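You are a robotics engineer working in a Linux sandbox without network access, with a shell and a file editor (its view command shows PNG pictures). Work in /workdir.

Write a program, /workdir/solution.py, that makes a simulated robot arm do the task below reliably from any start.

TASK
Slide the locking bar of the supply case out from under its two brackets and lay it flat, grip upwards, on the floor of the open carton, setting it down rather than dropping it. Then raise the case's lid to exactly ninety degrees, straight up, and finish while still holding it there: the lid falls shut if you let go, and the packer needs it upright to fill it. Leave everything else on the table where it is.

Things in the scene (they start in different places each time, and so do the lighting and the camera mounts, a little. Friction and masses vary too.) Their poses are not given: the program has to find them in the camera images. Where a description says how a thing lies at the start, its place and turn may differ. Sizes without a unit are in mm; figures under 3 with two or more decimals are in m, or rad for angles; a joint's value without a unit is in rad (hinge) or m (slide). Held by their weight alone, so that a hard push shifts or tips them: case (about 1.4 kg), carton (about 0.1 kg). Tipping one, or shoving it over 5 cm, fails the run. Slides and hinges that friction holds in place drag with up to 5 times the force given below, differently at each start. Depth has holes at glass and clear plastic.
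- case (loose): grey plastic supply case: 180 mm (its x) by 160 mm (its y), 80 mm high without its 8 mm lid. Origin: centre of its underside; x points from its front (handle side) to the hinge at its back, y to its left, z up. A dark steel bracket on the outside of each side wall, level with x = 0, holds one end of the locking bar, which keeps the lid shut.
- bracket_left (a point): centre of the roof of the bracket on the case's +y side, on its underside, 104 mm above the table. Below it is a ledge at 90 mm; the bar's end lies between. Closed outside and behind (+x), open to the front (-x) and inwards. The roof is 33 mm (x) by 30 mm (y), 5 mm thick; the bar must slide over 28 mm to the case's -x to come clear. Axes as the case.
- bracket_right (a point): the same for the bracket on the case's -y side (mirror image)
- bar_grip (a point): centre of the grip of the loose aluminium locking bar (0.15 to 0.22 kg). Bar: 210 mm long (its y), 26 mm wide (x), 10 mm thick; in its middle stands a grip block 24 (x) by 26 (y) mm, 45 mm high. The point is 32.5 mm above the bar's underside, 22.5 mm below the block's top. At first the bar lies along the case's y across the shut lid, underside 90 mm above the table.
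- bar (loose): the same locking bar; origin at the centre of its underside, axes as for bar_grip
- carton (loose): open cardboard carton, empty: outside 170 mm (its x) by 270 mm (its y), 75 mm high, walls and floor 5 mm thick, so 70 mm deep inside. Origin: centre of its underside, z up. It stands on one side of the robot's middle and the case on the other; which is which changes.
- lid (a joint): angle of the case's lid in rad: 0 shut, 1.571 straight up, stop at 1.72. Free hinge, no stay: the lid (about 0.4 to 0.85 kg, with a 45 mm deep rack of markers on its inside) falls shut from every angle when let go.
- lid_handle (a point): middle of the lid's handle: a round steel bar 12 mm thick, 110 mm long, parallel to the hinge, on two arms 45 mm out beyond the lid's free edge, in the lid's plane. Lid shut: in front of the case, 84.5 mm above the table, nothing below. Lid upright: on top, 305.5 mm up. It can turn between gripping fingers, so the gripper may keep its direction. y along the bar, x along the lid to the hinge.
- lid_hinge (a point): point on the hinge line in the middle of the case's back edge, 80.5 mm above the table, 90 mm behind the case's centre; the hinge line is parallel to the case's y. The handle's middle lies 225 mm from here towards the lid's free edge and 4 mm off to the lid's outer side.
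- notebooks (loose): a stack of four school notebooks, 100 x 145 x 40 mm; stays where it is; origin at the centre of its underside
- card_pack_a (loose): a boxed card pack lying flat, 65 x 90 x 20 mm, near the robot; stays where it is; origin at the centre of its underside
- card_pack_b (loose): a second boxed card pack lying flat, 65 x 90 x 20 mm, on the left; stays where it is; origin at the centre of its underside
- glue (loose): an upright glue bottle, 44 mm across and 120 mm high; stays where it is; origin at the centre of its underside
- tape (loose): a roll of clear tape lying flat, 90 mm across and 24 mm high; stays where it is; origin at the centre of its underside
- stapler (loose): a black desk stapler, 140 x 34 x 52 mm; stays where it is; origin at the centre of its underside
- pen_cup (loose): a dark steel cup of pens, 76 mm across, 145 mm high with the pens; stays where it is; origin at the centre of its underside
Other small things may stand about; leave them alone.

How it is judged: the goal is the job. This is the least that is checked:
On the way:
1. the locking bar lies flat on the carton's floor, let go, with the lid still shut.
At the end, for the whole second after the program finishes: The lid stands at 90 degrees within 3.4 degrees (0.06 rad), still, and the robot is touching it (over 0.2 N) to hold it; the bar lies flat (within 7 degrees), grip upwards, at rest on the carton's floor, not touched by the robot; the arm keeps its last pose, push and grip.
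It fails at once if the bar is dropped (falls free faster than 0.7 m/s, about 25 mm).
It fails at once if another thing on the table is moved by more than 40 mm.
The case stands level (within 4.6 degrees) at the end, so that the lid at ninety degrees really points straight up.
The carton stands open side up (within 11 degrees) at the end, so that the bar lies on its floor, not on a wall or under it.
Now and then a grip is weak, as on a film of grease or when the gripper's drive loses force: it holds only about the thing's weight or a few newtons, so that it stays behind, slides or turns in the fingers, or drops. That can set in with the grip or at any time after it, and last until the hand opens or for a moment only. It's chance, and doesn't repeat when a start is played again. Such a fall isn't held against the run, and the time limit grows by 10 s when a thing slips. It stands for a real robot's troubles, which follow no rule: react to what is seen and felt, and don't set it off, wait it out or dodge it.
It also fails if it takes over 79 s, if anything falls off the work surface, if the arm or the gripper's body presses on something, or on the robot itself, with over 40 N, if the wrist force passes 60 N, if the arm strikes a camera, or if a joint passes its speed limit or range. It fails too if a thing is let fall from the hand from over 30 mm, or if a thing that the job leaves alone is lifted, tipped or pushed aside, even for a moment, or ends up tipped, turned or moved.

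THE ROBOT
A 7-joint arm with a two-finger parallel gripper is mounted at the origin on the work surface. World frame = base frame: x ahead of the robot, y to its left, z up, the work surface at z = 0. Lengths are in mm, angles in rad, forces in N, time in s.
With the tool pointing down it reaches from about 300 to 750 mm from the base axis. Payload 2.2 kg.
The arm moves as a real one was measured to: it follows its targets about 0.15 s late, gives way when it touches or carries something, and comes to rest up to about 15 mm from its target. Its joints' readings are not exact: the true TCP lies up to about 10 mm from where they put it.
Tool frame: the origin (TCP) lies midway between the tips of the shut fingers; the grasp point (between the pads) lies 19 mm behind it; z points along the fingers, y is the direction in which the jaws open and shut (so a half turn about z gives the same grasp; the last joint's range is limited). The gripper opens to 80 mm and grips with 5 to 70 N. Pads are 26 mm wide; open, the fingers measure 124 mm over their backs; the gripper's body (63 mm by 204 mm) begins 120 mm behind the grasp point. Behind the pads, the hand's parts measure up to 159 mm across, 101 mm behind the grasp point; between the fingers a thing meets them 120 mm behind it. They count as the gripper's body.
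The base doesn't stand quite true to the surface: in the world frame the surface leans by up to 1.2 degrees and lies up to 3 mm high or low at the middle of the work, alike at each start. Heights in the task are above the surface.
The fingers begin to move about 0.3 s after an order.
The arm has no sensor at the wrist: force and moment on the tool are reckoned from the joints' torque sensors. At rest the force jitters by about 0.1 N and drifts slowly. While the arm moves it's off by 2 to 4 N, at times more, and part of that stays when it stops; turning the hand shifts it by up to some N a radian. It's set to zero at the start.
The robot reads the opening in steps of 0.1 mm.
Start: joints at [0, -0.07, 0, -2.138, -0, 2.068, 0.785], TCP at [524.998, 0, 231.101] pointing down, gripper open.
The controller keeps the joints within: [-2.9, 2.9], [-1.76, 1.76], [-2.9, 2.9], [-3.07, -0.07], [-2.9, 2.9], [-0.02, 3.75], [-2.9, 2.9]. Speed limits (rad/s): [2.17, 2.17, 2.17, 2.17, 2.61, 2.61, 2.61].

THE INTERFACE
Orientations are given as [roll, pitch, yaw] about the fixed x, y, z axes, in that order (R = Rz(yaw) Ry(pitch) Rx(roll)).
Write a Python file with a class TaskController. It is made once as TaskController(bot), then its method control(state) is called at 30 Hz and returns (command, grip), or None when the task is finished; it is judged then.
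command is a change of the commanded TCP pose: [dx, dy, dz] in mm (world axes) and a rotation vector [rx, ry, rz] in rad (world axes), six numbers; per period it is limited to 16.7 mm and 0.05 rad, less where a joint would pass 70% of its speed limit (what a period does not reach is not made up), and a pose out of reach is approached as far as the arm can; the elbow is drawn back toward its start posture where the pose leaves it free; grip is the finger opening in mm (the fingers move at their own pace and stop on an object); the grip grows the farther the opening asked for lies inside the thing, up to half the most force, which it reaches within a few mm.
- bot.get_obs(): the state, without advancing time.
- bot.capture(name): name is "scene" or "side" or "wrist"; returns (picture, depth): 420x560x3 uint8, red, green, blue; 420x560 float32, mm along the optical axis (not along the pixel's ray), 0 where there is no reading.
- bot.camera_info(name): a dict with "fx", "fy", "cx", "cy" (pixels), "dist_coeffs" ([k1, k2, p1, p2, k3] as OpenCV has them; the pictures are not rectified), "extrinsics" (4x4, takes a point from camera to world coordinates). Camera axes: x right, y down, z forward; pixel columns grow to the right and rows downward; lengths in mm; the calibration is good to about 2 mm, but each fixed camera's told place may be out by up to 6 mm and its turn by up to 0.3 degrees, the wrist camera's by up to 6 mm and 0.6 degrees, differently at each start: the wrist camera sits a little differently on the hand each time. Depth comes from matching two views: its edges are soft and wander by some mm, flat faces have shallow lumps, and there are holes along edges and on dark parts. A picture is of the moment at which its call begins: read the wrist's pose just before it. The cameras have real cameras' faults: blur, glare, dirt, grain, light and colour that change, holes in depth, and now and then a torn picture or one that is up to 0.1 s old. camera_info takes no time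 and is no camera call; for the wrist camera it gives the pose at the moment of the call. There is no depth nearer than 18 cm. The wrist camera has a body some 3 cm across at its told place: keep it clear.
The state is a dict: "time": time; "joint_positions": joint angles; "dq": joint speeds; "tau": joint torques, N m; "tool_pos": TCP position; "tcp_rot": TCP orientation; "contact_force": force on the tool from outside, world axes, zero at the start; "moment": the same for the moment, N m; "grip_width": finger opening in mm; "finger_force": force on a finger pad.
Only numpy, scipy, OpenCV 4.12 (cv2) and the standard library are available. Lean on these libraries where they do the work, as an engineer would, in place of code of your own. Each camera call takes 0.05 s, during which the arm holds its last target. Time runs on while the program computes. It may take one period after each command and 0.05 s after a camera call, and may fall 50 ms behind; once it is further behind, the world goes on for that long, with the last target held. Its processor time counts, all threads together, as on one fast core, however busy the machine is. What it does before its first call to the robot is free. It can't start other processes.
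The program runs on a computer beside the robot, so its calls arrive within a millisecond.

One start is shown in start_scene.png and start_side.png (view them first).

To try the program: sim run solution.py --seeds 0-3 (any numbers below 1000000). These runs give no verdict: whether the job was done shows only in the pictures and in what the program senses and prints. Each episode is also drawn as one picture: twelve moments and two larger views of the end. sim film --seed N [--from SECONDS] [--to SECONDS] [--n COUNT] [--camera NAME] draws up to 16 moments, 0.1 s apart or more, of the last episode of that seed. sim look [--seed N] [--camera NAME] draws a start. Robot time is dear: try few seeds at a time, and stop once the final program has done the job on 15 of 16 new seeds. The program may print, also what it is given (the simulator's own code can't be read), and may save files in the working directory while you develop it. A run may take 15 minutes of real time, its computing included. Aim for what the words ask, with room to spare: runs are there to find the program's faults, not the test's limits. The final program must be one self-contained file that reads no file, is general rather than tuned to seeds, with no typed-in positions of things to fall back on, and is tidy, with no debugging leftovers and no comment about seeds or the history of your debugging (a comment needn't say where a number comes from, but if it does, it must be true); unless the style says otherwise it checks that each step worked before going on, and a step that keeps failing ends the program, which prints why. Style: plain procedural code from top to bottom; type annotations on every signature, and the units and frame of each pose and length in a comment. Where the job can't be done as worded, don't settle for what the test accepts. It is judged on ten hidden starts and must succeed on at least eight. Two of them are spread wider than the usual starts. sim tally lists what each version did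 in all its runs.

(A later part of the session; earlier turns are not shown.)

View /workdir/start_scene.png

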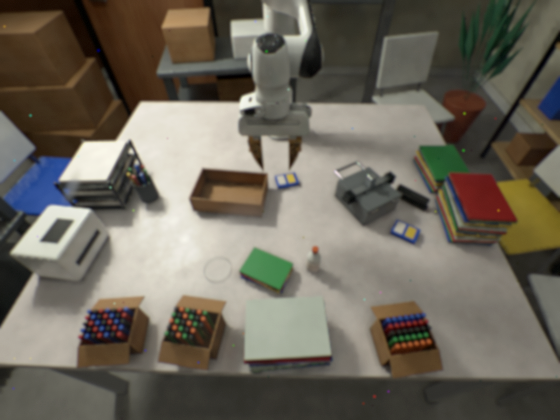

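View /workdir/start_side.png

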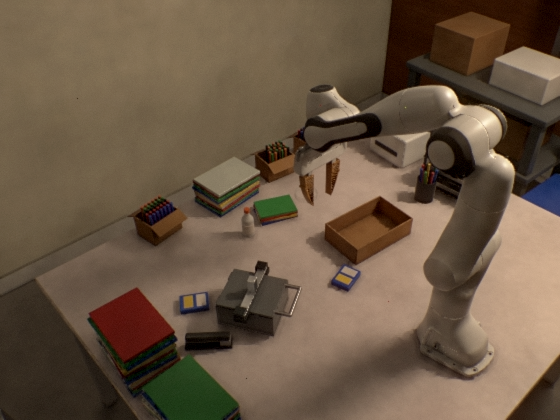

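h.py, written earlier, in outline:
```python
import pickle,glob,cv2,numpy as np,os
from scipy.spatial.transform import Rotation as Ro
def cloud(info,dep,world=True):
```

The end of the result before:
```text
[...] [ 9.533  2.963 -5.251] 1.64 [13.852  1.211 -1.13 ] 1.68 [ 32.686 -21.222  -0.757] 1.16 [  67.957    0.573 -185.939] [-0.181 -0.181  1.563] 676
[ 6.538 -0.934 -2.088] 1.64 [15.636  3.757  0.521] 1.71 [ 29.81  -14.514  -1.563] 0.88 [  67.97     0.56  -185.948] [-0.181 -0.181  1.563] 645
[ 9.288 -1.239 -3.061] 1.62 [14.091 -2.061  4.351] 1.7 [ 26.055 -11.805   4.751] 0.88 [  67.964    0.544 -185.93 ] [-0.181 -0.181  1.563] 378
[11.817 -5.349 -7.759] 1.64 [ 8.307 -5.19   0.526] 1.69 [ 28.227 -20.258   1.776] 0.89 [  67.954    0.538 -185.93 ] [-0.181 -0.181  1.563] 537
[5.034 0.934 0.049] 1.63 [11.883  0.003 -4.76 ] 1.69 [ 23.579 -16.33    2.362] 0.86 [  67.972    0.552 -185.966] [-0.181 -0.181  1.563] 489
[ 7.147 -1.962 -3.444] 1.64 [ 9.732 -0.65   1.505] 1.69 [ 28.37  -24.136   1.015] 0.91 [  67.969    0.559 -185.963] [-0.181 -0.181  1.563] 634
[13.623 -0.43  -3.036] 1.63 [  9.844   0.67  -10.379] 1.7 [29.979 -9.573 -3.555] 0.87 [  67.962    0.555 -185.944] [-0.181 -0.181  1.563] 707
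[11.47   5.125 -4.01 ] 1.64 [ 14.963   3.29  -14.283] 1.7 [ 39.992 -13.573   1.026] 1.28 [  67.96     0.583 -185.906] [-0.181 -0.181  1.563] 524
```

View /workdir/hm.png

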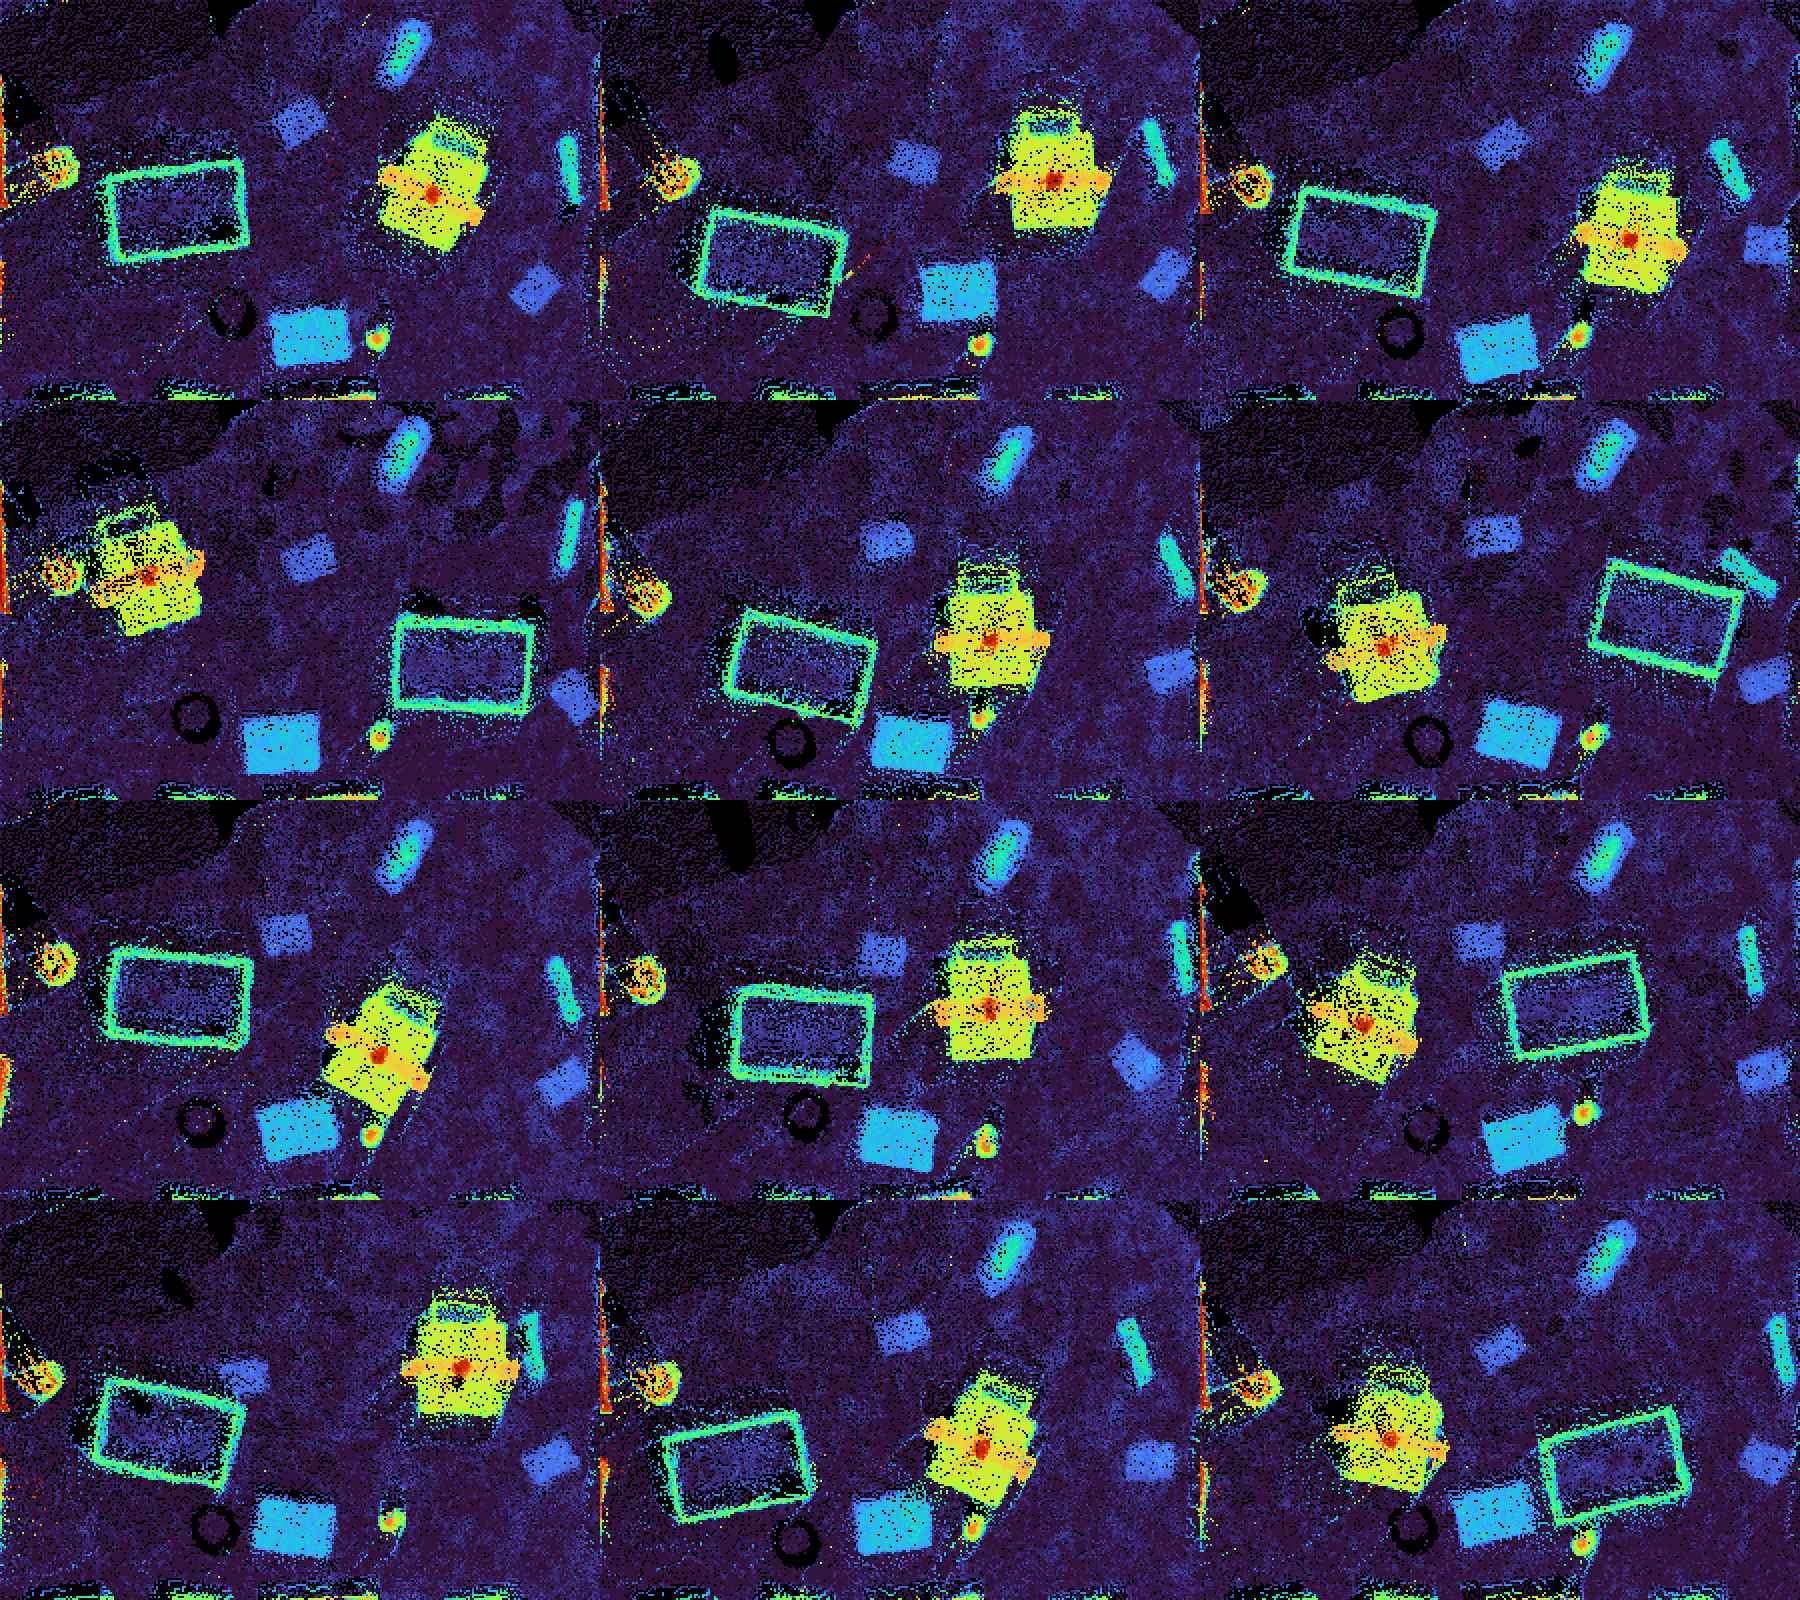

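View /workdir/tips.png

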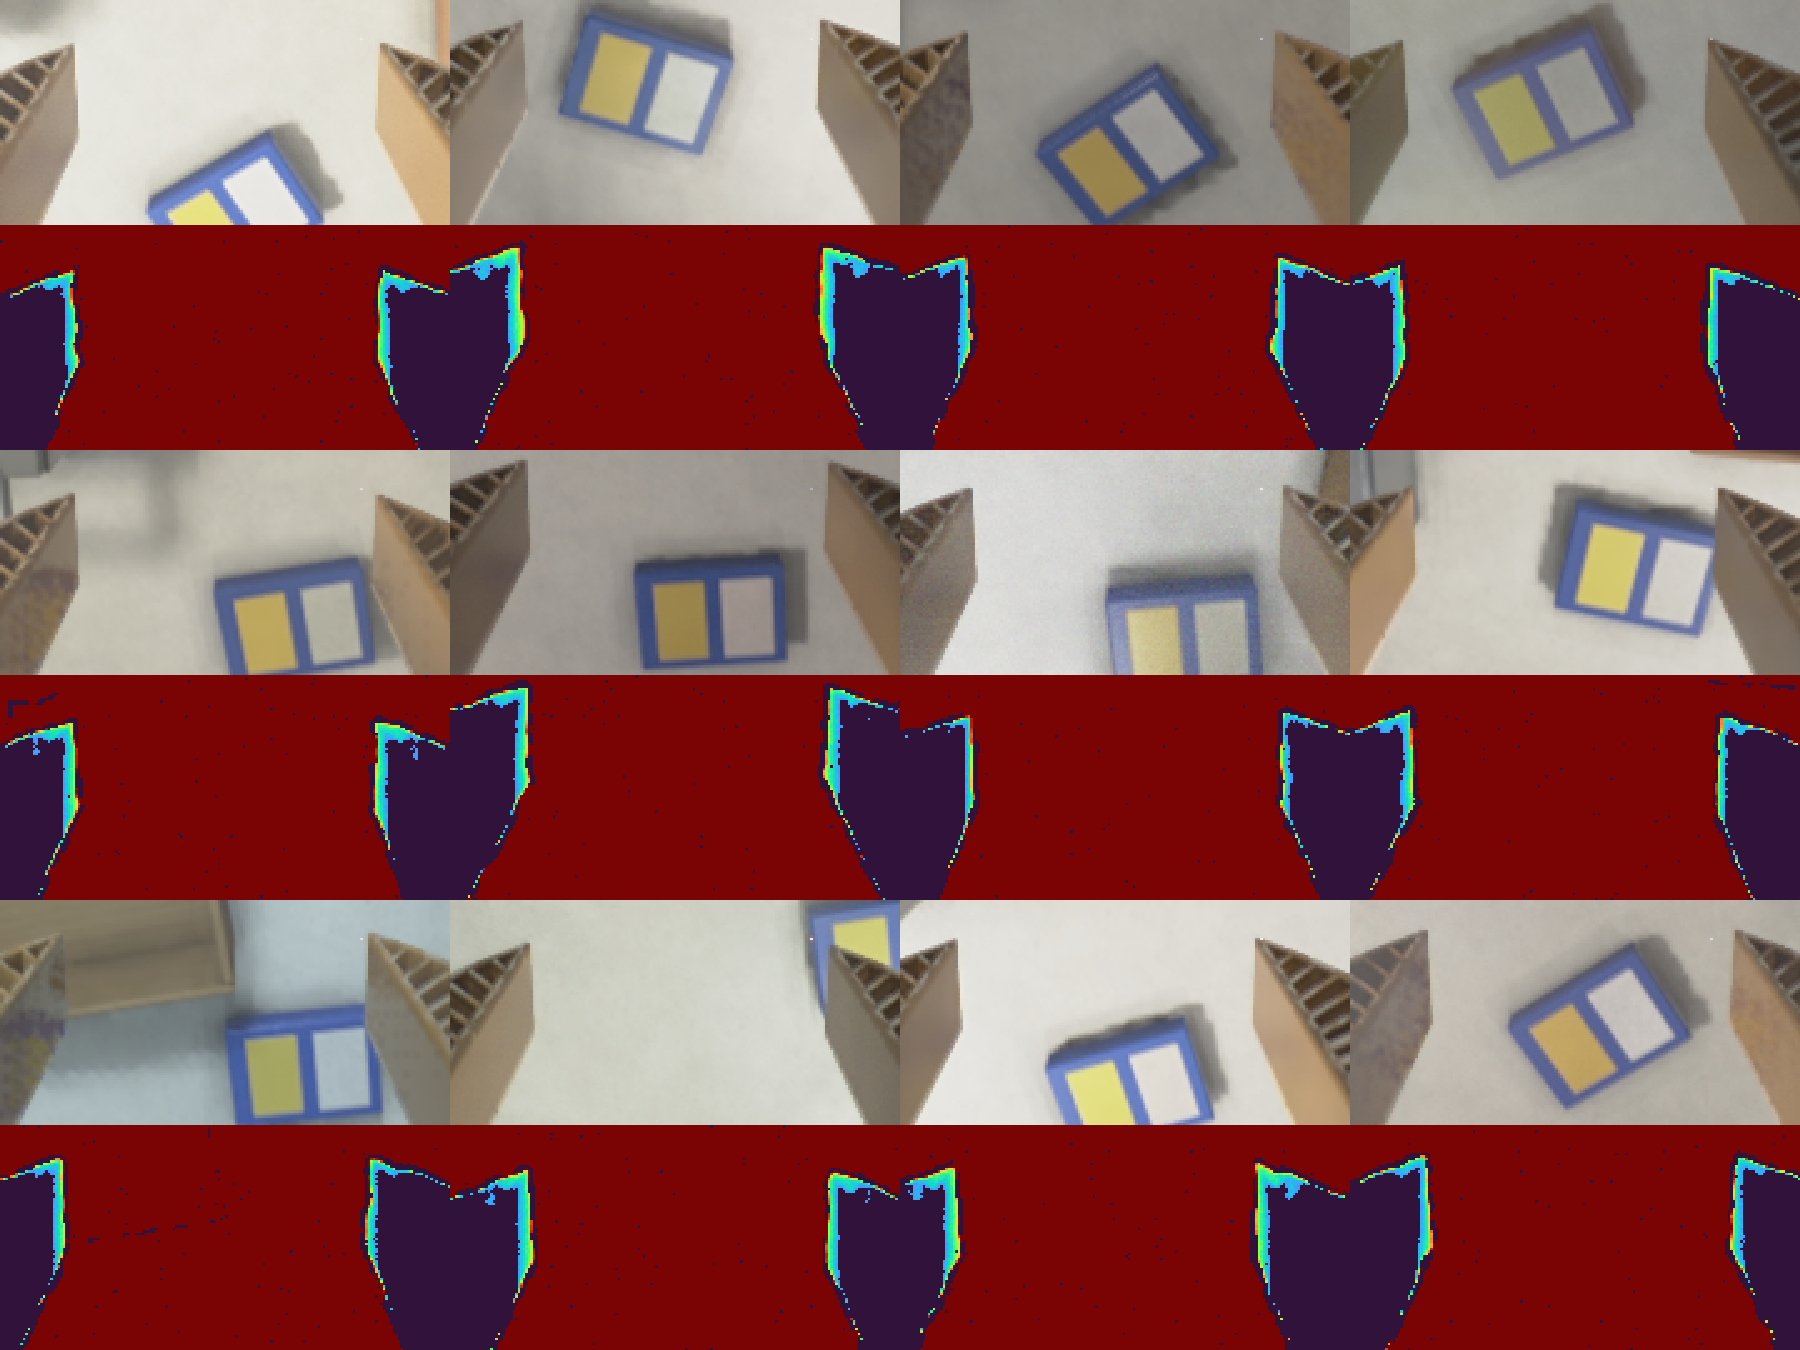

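```bash
cd /workdir; cat > t.py <<'E'
from h import *
def tips(info,dep):
    near=cv2.morphologyEx((dep<240).astype(np.uint8),cv2.MORPH_OPEN,np.ones((3,3),np.uint8))
    n,lab=cv2.connectedComponents(near)
    out=[]
    for sgn,col in((1,100),(-1,460)):
        m=lab==lab[380,col]
        v,u=np.nonzero(m);k=v<300;v,u=v[k],u[k]
        v0=v.min()
        ue=np.median([ (sgn*u[v==r]).max() for r in range(v0+4,v0+28)])
        cols=np.arange(int(ue)-40,int(ue)-3)
        top=np.array([v[sgn*u==c].min() for c in cols])
        a=np.polyfit(cols-ue,top,1)
        out.append((sgn*ue,a[1],a[0]))
    return np.array(out)
for d in D:
    st=d['st'];T=np.eye(4);T[:3,:3]=Ro.from_euler('xyz',st['tcp_rot']).as_matrix();T[:3,3]=st['tool_pos']
    r=[]
    for i,c,dep in d['wrist']:
        t=tips(i,dep);r.append([t[:,0].mean(),t[:,1].mean(),t[1,0]-t[0,0]])
    c,_=plane(cloud(i,dep))
    print(np.ravel(r),t[:,2],c,st['grip_width'],np.percentile(dep[(dep>0)&(dep<240)],[5,25]))
X=np.linalg.inv(np.linalg.inv(T)@i['extrinsics'])
for p in([13,40.25,0],[13,-40.25,0],[-13,40.25,0]):
    q=X[:3,:3]@p+X[:3,3];print(q,i['fx']*q[0]/q[2]+i['cx'],i['fy']*q[1]/q[2]+i['cy'])
E
python3 t.py
```

```text
[280.5   230.212 119.    280.    229.823 120.    280.    230.454 120.   ] [-0.368 -0.362] [27.58  -6.659  0.542] 80.514 [180.52  183.399]
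[ 278.75   238.169 -212.5    278.     236.783 -207.     280.5    236.729 -207.   ] [0.347 0.392] [ 30.132 -15.478  -5.907] 80.514 [180.564 183.446]
[278.5   223.934 119.    278.    224.445 120.    278.    224.427 120.   ] [-0.388 -0.374] [ 27.221 -11.103   2.975] 80.514 [180.542 182.461]
[271.5   227.776 119.    271.5   228.685 119.    272.    228.089 118.   ] [-0.348 -0.421] [ 27.902 -11.202   1.48 ] 80.514 [180.664 183.426]
[279.25  229.824 118.5   280.    230.308 118.    280.    229.193 118.   ] [-0.404 -0.465] [ 32.714 -21.17   -0.761] 80.514 [180.542 183.334]
[ 278.     232.966 -211.     279.5    233.921 -219.     279.75   232.486 -211.5  ] [0.351 0.33 ] [ 29.843 -14.543  -1.563] 80.514 [180.624 183.355]
[280.5   227.504 121.    280.5   227.236 121.    280.75  227.173 121.5  ] [-0.352 -0.381] [ 26.034 -11.798   4.754] 80.514 [180.557 183.34 ]
[276.    226.892 120.    275.    227.031 120.    275.5   226.166 119.   ] [-0.401 -0.434] [ 28.236 -20.272   1.778] 80.514 [180.726 183.153]
[276.    225.101 120.    276.5   226.077 121.    275.75  225.042 119.5  ] [-0.379 -0.356] [ 23.65  -16.369   2.36 ] 80.514 [180.651 183.066]
[281.5   229.634 117.    281.    230.589 116.    281.    229.646 116.   ] [-0.378 -0.447] [ 28.43  -24.055   1.   ] 80.514 [180.58  183.648]
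[ 271.75   243.764 -202.5    270.5    243.706 -203.     272.75   245.083 -207.5  ] [0.404 0.398] [29.923 -9.555 -3.552] 80.514 [180.65  183.212]
[281.75  223.795 120.5   281.5   223.417 119.    281.5   224.404 119.   ] [-0.365 -0.36 ] [ 40.045 -13.494   1.044] 80.514 [180.568 182.858]
[ 39.618  10.976 193.559] 339.2703340550532 226.2941829214164
[-40.882  10.978 193.539] 217.81589107855598 226.2982751716097
[ 39.617  36.287 199.507] 337.48699566922596 263.36596115606807
```

```bash
cd /workdir; cat > per.py <<'E'
import cv2, numpy as np
from scipy.spatial.transform import Rotation
CELL=5.0
X0,Y0,NX,NY=150.,-620.,150,248
def height_map(pts):
    H=np.full((NX,NY),np.nan)
    ij=np.floor((pts[:,:2]-(X0,Y0))/CELL).astype(int)
    k=(ij>=0).all(1)&(ij<(NX,NY)).all(1)&(pts[:,2]<190)
    np.fmax.at(H,(ij[k,0],ij[k,1]),pts[k,2])
    return H
def box(x,y,cx,hx,hy): return (abs(x-cx)<hx)&(abs(y)<hy)
def case_shape(x,y):
    body=box(x,y,0,90,80)|box(x,y,0,16,110)
    return body/body.sum()-0.7*(ring:=box(x,y,10,100,105)&~body)/ring.sum()+0.1*(h:=box(x,y,-135,8,55))/h.sum()
def carton_shape(x,y):
    inner=box(x,y,0,65,115);rim=box(x,y,0,88,138)&~box(x,y,0,77,127)
    return rim/rim.sum()-1.5*inner/inner.sum()
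def match(mask,shape,yaws):
    g=np.arange(-33,34)*CELL;gx,gy=np.meshgrid(g,g,indexing='ij');best=(-9,)
    for a in yaws:
        c,s=np.cos(a),np.sin(a)
        r=cv2.filter2D(mask.astype(np.float32),-1,shape(c*gx+s*gy,c*gy-s*gx).astype(np.float32),borderType=cv2.BORDER_CONSTANT)
        i,j=np.unravel_index(r.argmax(),r.shape)
        if r[i,j]>best[0]:best=(r[i,j],X0+(i+.5)*CELL,Y0+(j+.5)*CELL,a)
    return np.array(best)
E
cat > t2.py <<'E'
from h import *
from per import *
import time
for d in D:
    P=[]
    for n in('scene','side'):
        i,_,dep=d[n][0];p=cloud(i,dep);c,s=plane(p);p[:,2]-=c[0]*(p[:,0]-500)/1000+c[1]*p[:,1]/1000+c[2];P.append(p)
    t=time.time();H=height_map(np.vstack(P))
    print(match((H>76)&(H<150),case_shape,np.radians(np.arange(-180,180,4))),match((H>45)&(H<85),carton_shape,np.radians(np.arange(-90,90,3))),time.time()-t)
E
python3 t2.py
```

```text
[  0.975 492.5   262.5    -0.419] [   0.874  522.5   -247.5      0.105] 0.3036680221557617
[  0.893 462.5   307.5     0.07 ] [   0.84   627.5   -257.5     -0.209] 0.30061864852905273
[  0.908 587.5   262.5    -0.14 ] [   0.855  582.5   -282.5     -0.209] 0.3064696788787842
[   0.827  462.5   -297.5      0.349] [  0.929 632.5   322.5    -0.052] 0.3122124671936035
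[  0.85 582.5  182.5    0.07] [   0.828  632.5   -197.5     -0.262] 0.3011789321899414
[   0.837  597.5   -227.5      0.209] [  0.89  542.5   327.5    -0.262] 0.29361748695373535
[  0.936 617.5   157.5    -0.489] [   0.925  497.5   -242.5     -0.052] 0.2899315357208252
[  0.897 527.5   182.5     0.07 ] [   0.827  577.5   -197.5     -0.052] 0.28926706314086914
[   0.808  557.5   -272.5     -0.419] [  0.887 512.5   152.5     0.209] 0.29381847381591797
[  0.841 437.5   327.5    -0.07 ] [   0.849  567.5   -267.5     -0.209] 0.28699183464050293
[  0.916 602.5   162.5    -0.419] [   0.877  637.5   -327.5      0.209] 0.2899904251098633
[   0.879  582.5   -217.5     -0.209] [  0.879 632.5   227.5     0.262] 0.2914299964904785
```

```bash
cd /workdir; (cat per.py; sed -n '/^def cloud/,/^if __name/p' h.py | head -n -1; cat <<'E'
import pickle,os
Ro=Rotation
def down(y): return Ro.from_euler('xyz',[np.pi,0,y])
class TaskController:
    def __init__(s,bot): s.bot=bot;s.g=s.main();s.log=[];s.caps=[]
    def control(s,st):
        s.st=st;r=next(s.g,None)
        if r is None: pickle.dump((s.log,s.caps),open(f'/workdir/d/m{os.getpid()}.pkl','wb'))
        return r
    def mv(s,p,R,T,grip=80):
        p0,R0=s.p.copy(),s.R;rv=(R*R0.inv()).as_rotvec();n=int(T*30)
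        for k in range(1,n+1):
            u=k/n;u=u*u*(3-2*u);q=p0+(p-p0)*u;Q=Ro.from_rotvec(rv*u)*R0
            c=np.r_[q-s.p,(Q*s.R.inv()).as_rotvec()];s.p,s.R=q,Q
            s.log.append((s.st,q,Q.as_quat()));yield c,grip
    def cap(s): s.caps.append((s.bot.get_obs(),s.bot.camera_info('wrist'))+tuple(s.bot.capture('wrist')))
    def main(s):
        s.p=np.array([524.998,0,231.101]);s.R=down(0);P=[];s.cap()
        for n in('scene','side'):
            i=s.bot.camera_info(n);p=cloud(i,s.bot.capture(n)[1]);c,_=plane(p);p[:,2]-=c[0]*(p[:,0]-500)/1000+c[1]*p[:,1]/1000+c[2];P.append(p)
        H=height_map(np.vstack(P))
        _,x,y,a=match((H>76)&(H<150),case_shape,np.radians(np.arange(-180,180,4)))
        _,x2,y2,a2=match((H>45)&(H<85),carton_shape,np.radians(np.arange(-90,90,3)))
        e=np.array([np.cos(a),np.sin(a),0])
        yield from s.mv(np.array([x,y,240])-e*85,down(a),1.6);yield from s.mv(s.p,s.R,1.2);s.cap()
        for d in(e*5,e*-5,e*40,np.array([0,0,-4.]),np.array([0,0,-40.]),np.array([0,0,4.])):
            yield from s.mv(s.p+d,s.R,.7);yield from s.mv(s.p,s.R,.7)
        s.cap()
        yield from s.mv(np.array([x,y,230])-e*135,down(a+np.pi/2),2);yield from s.mv(s.p,s.R,1.);s.cap()
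        yield from s.mv(np.array([x2,y2,180]),down(a2),2.5,26);yield from s.mv(s.p,s.R,1.,26);s.cap()
E
) > e1.py; sim run e1.py --seeds 3-3; cat > plot.py <<'E'
import cv2,numpy as np
def plot(t,panels,fn,W=1700,h=230):
    ims=[]
    for name,Y in panels:
        Y=np.array(Y,float).reshape(len(t),-1);im=np.full((h,W,3),255,np.uint8);lo,hi=np.nanmin(Y),np.nanmax(Y)+1e-6
        X=lambda t_:50+(t_-t[0])/(t[-1]-t[0])*(W-60);F=lambda y:h-15-(y-lo)/(hi-lo)*(h-30)
        for s in range(int(t[0])+1,int(t[-1])+1):
            cv2.line(im,(int(X(s)),0),(int(X(s)),h),(230,)*3);cv2.putText(im,str(s),(int(X(s)),h-2),0,.35,(0,0,0))
        st=10**np.floor(np.log10((hi-lo)/2));st*=2 if (hi-lo)/st>10 else 1
        for y in np.arange(np.ceil(lo/st)*st,hi,st):
            cv2.line(im,(45,int(F(y))),(W,int(F(y))),(215,)*3);cv2.putText(im,f'{y:.3g}',(0,int(F(y))+4),0,.4,(0,0,0))
        for j in range(Y.shape[1]):cv2.polylines(im,[np.int32(np.c_[X(t),F(Y[:,j])])],False,[(0,0,255),(0,160,0),(255,0,0),(0,0,0)][j%4],1,cv2.LINE_AA)
        cv2.putText(im,name,(60,14),0,.55,(0,0,0));ims.append(im)
    cv2.imwrite(fn,np.vstack(ims))
E
cat > p1.py <<'E'
from plot import *
import pickle,glob
from scipy.spatial.transform import Rotation as Ro
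log,caps=pickle.load(open(glob.glob('d/m*.pkl')[0],'rb'))
g=lambda k:np.array([l[0][k] for l in log]);t=g('time');c=np.array([l[1] for l in log])
re=(Ro.from_euler('xyz',g('tcp_rot'))*Ro.from_quat([l[2] for l in log]).inv()).as_rotvec()
plot(t,[('cmd',c-c[0]),('err',np.clip(g('tool_pos')-c,-15,15)),('roterr',np.clip(re,-.04,.04)),('F',g('contact_force')),('w',g('grip_width'))],'p.png')
cv2.imwrite('w.png',np.vstack([np.hstack([c[2][...,::-1],cv2.applyColorMap(np.uint8(np.clip(c[3]-200,0,255)),cv2.COLORMAP_TURBO)]) for c in caps[1:]]))
E
python3 p1.py
```

View /workdir/p.png

View /workdir/w.png

```text
seed 3: ran (19.64 s, 0.29 s of it while the program computed)
  peaks (forces smoothed over 0.04 s; joint_speed as a share of its limit): {'wrist_N': 1.23, 'joint_speed': 0.42}
seed 3 drawn, picture: /workdir/pics/film_13_3.png
1 run
```

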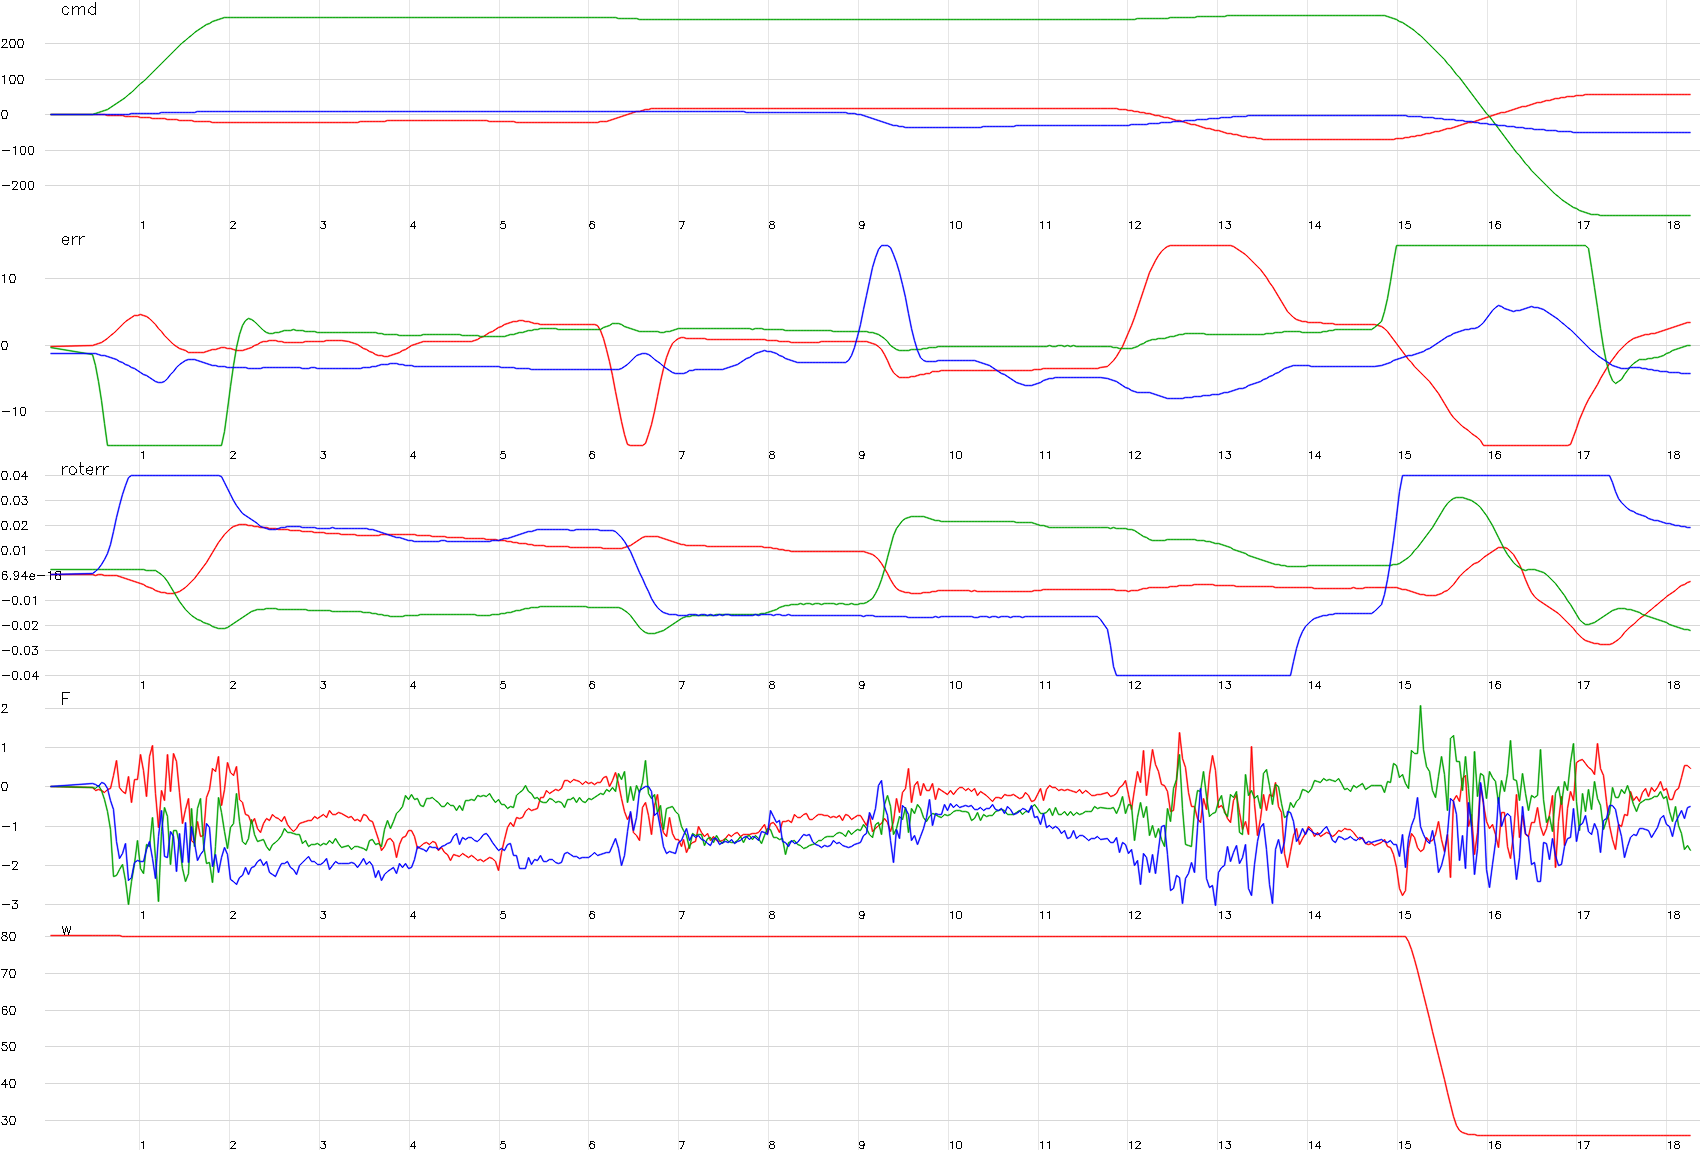

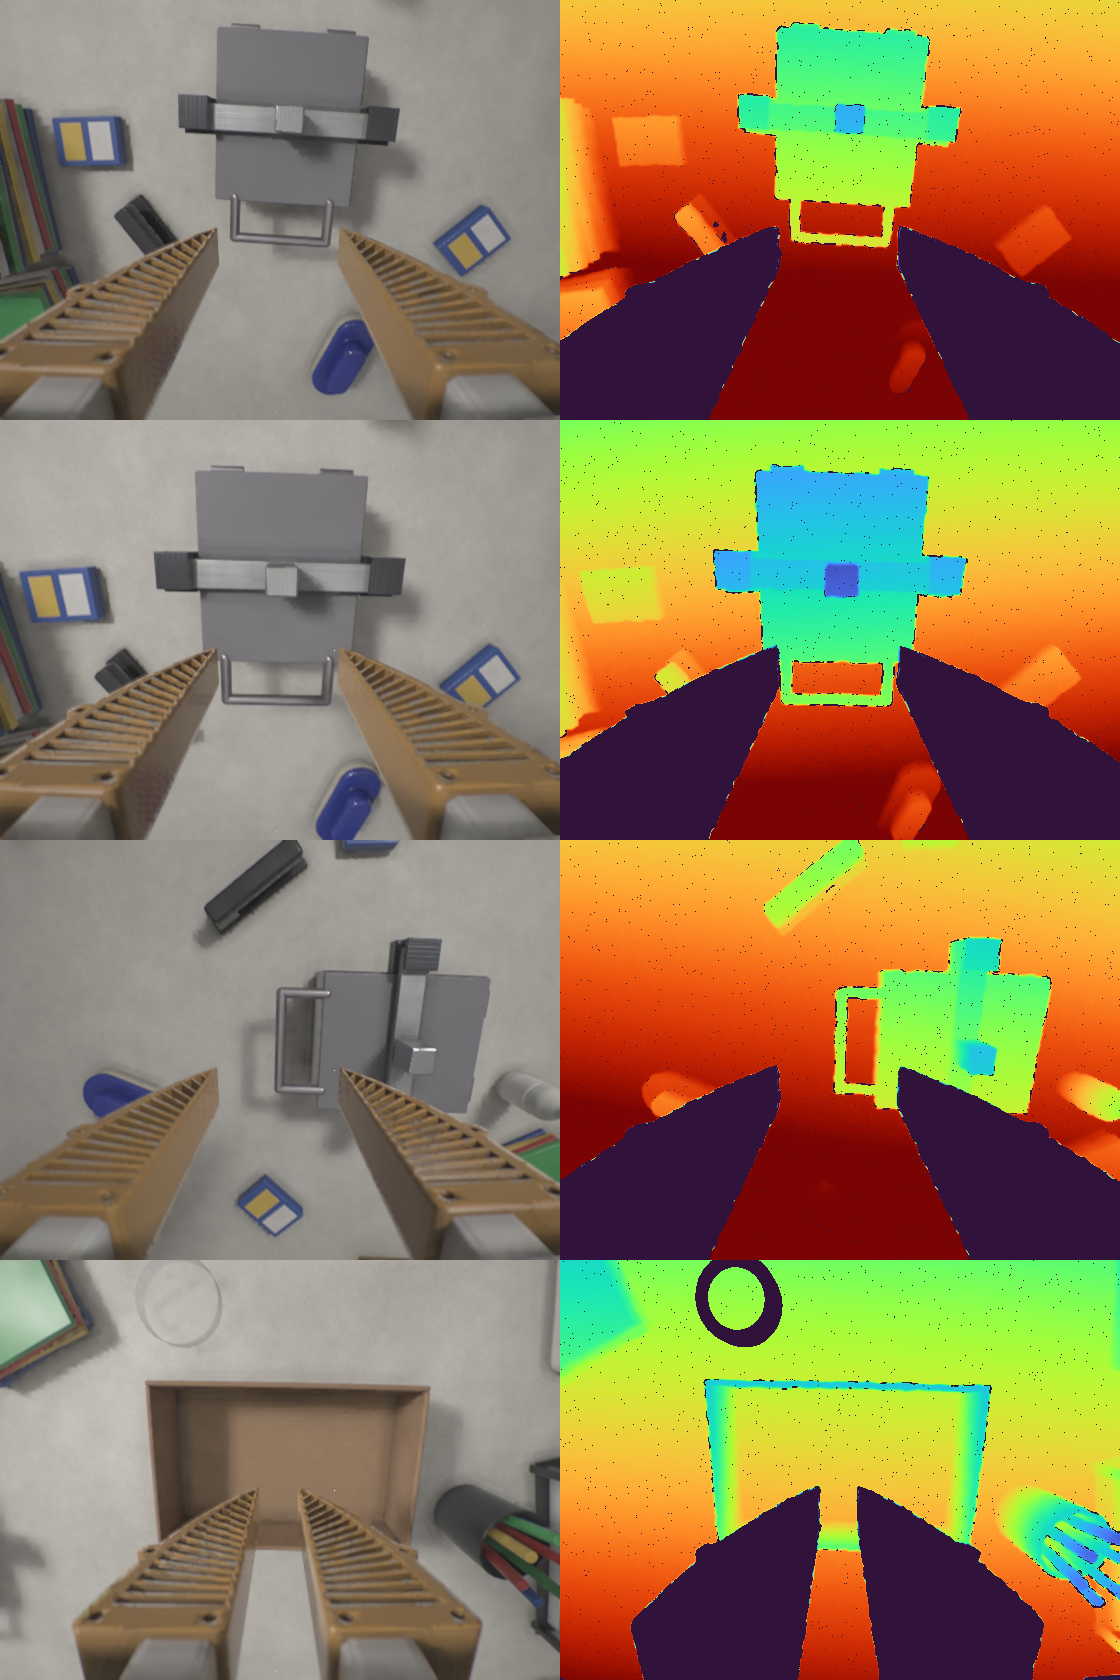

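```bash
cd /workdir; cat > t3.py <<'E'
from h import *
log,caps=pickle.load(open(glob.glob('d/m*.pkl')[0],'rb'))
ims=[]
for st,i,c,dep in caps[1:]:
    p=cloud(i,dep);c,s=plane(p);print(c,s)
    n=np.array([-c[0]/1000,-c[1]/1000,1]);R=Ro.align_vectors([[0,0,1]],[n])[0];t=st['tool_pos']
    p=R.apply(p-t)+t;p[:,2]-=np.median(p[abs(p[:,2])<15,2])
    k=(p[:,2]>138)&(p[:,2]<150)&(p[:,1]>0)&(p[:,1]<400)
    o=np.median(p[k],0) if len(ims)<3 else np.r_[t[:2],0];print(o)
    a=-.14 if len(ims)<3 else -.2
    q=Ro.from_euler('z',-a).apply(p-[o[0],o[1],0]);q=q[np.argsort(q[:,2])];q=q[(abs(q[:,:2])<159).all(1)]
    im=np.zeros((640,640,3),np.uint8);col=cv2.applyColorMap(np.uint8(np.clip(q[:,2]*1.7,0,255))[:,None],cv2.COLORMAP_TURBO)[:,0]
    for a in(0,1):
      for b in(0,1):im[np.int32(q[:,0]*2+320)+a,np.int32(q[:,1]*2+320)+b]=col
    for g in range(0,640,40):im[g,::4]=255;im[::4,g]=255
    ims.append(im)
cv2.imwrite('w.png',np.vstack([np.hstack(ims[:2]),np.hstack(ims[2:])]))
E
python3 t3.py
```

View /workdir/w.png

```text
[31.871  1.709  2.83 ] 0.8640933597462379
[587.511 257.69  144.871]
[32.257  0.533  2.324] 0.8158940867510148
[589.068 258.098 144.868]
[29.409 -3.946  5.151] 0.8429607902876268
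[584.861 260.035 144.745]
[ 15.825 -22.383  -1.241] 1.205369008854891
[ 585.987 -282.545    0.   ]
```

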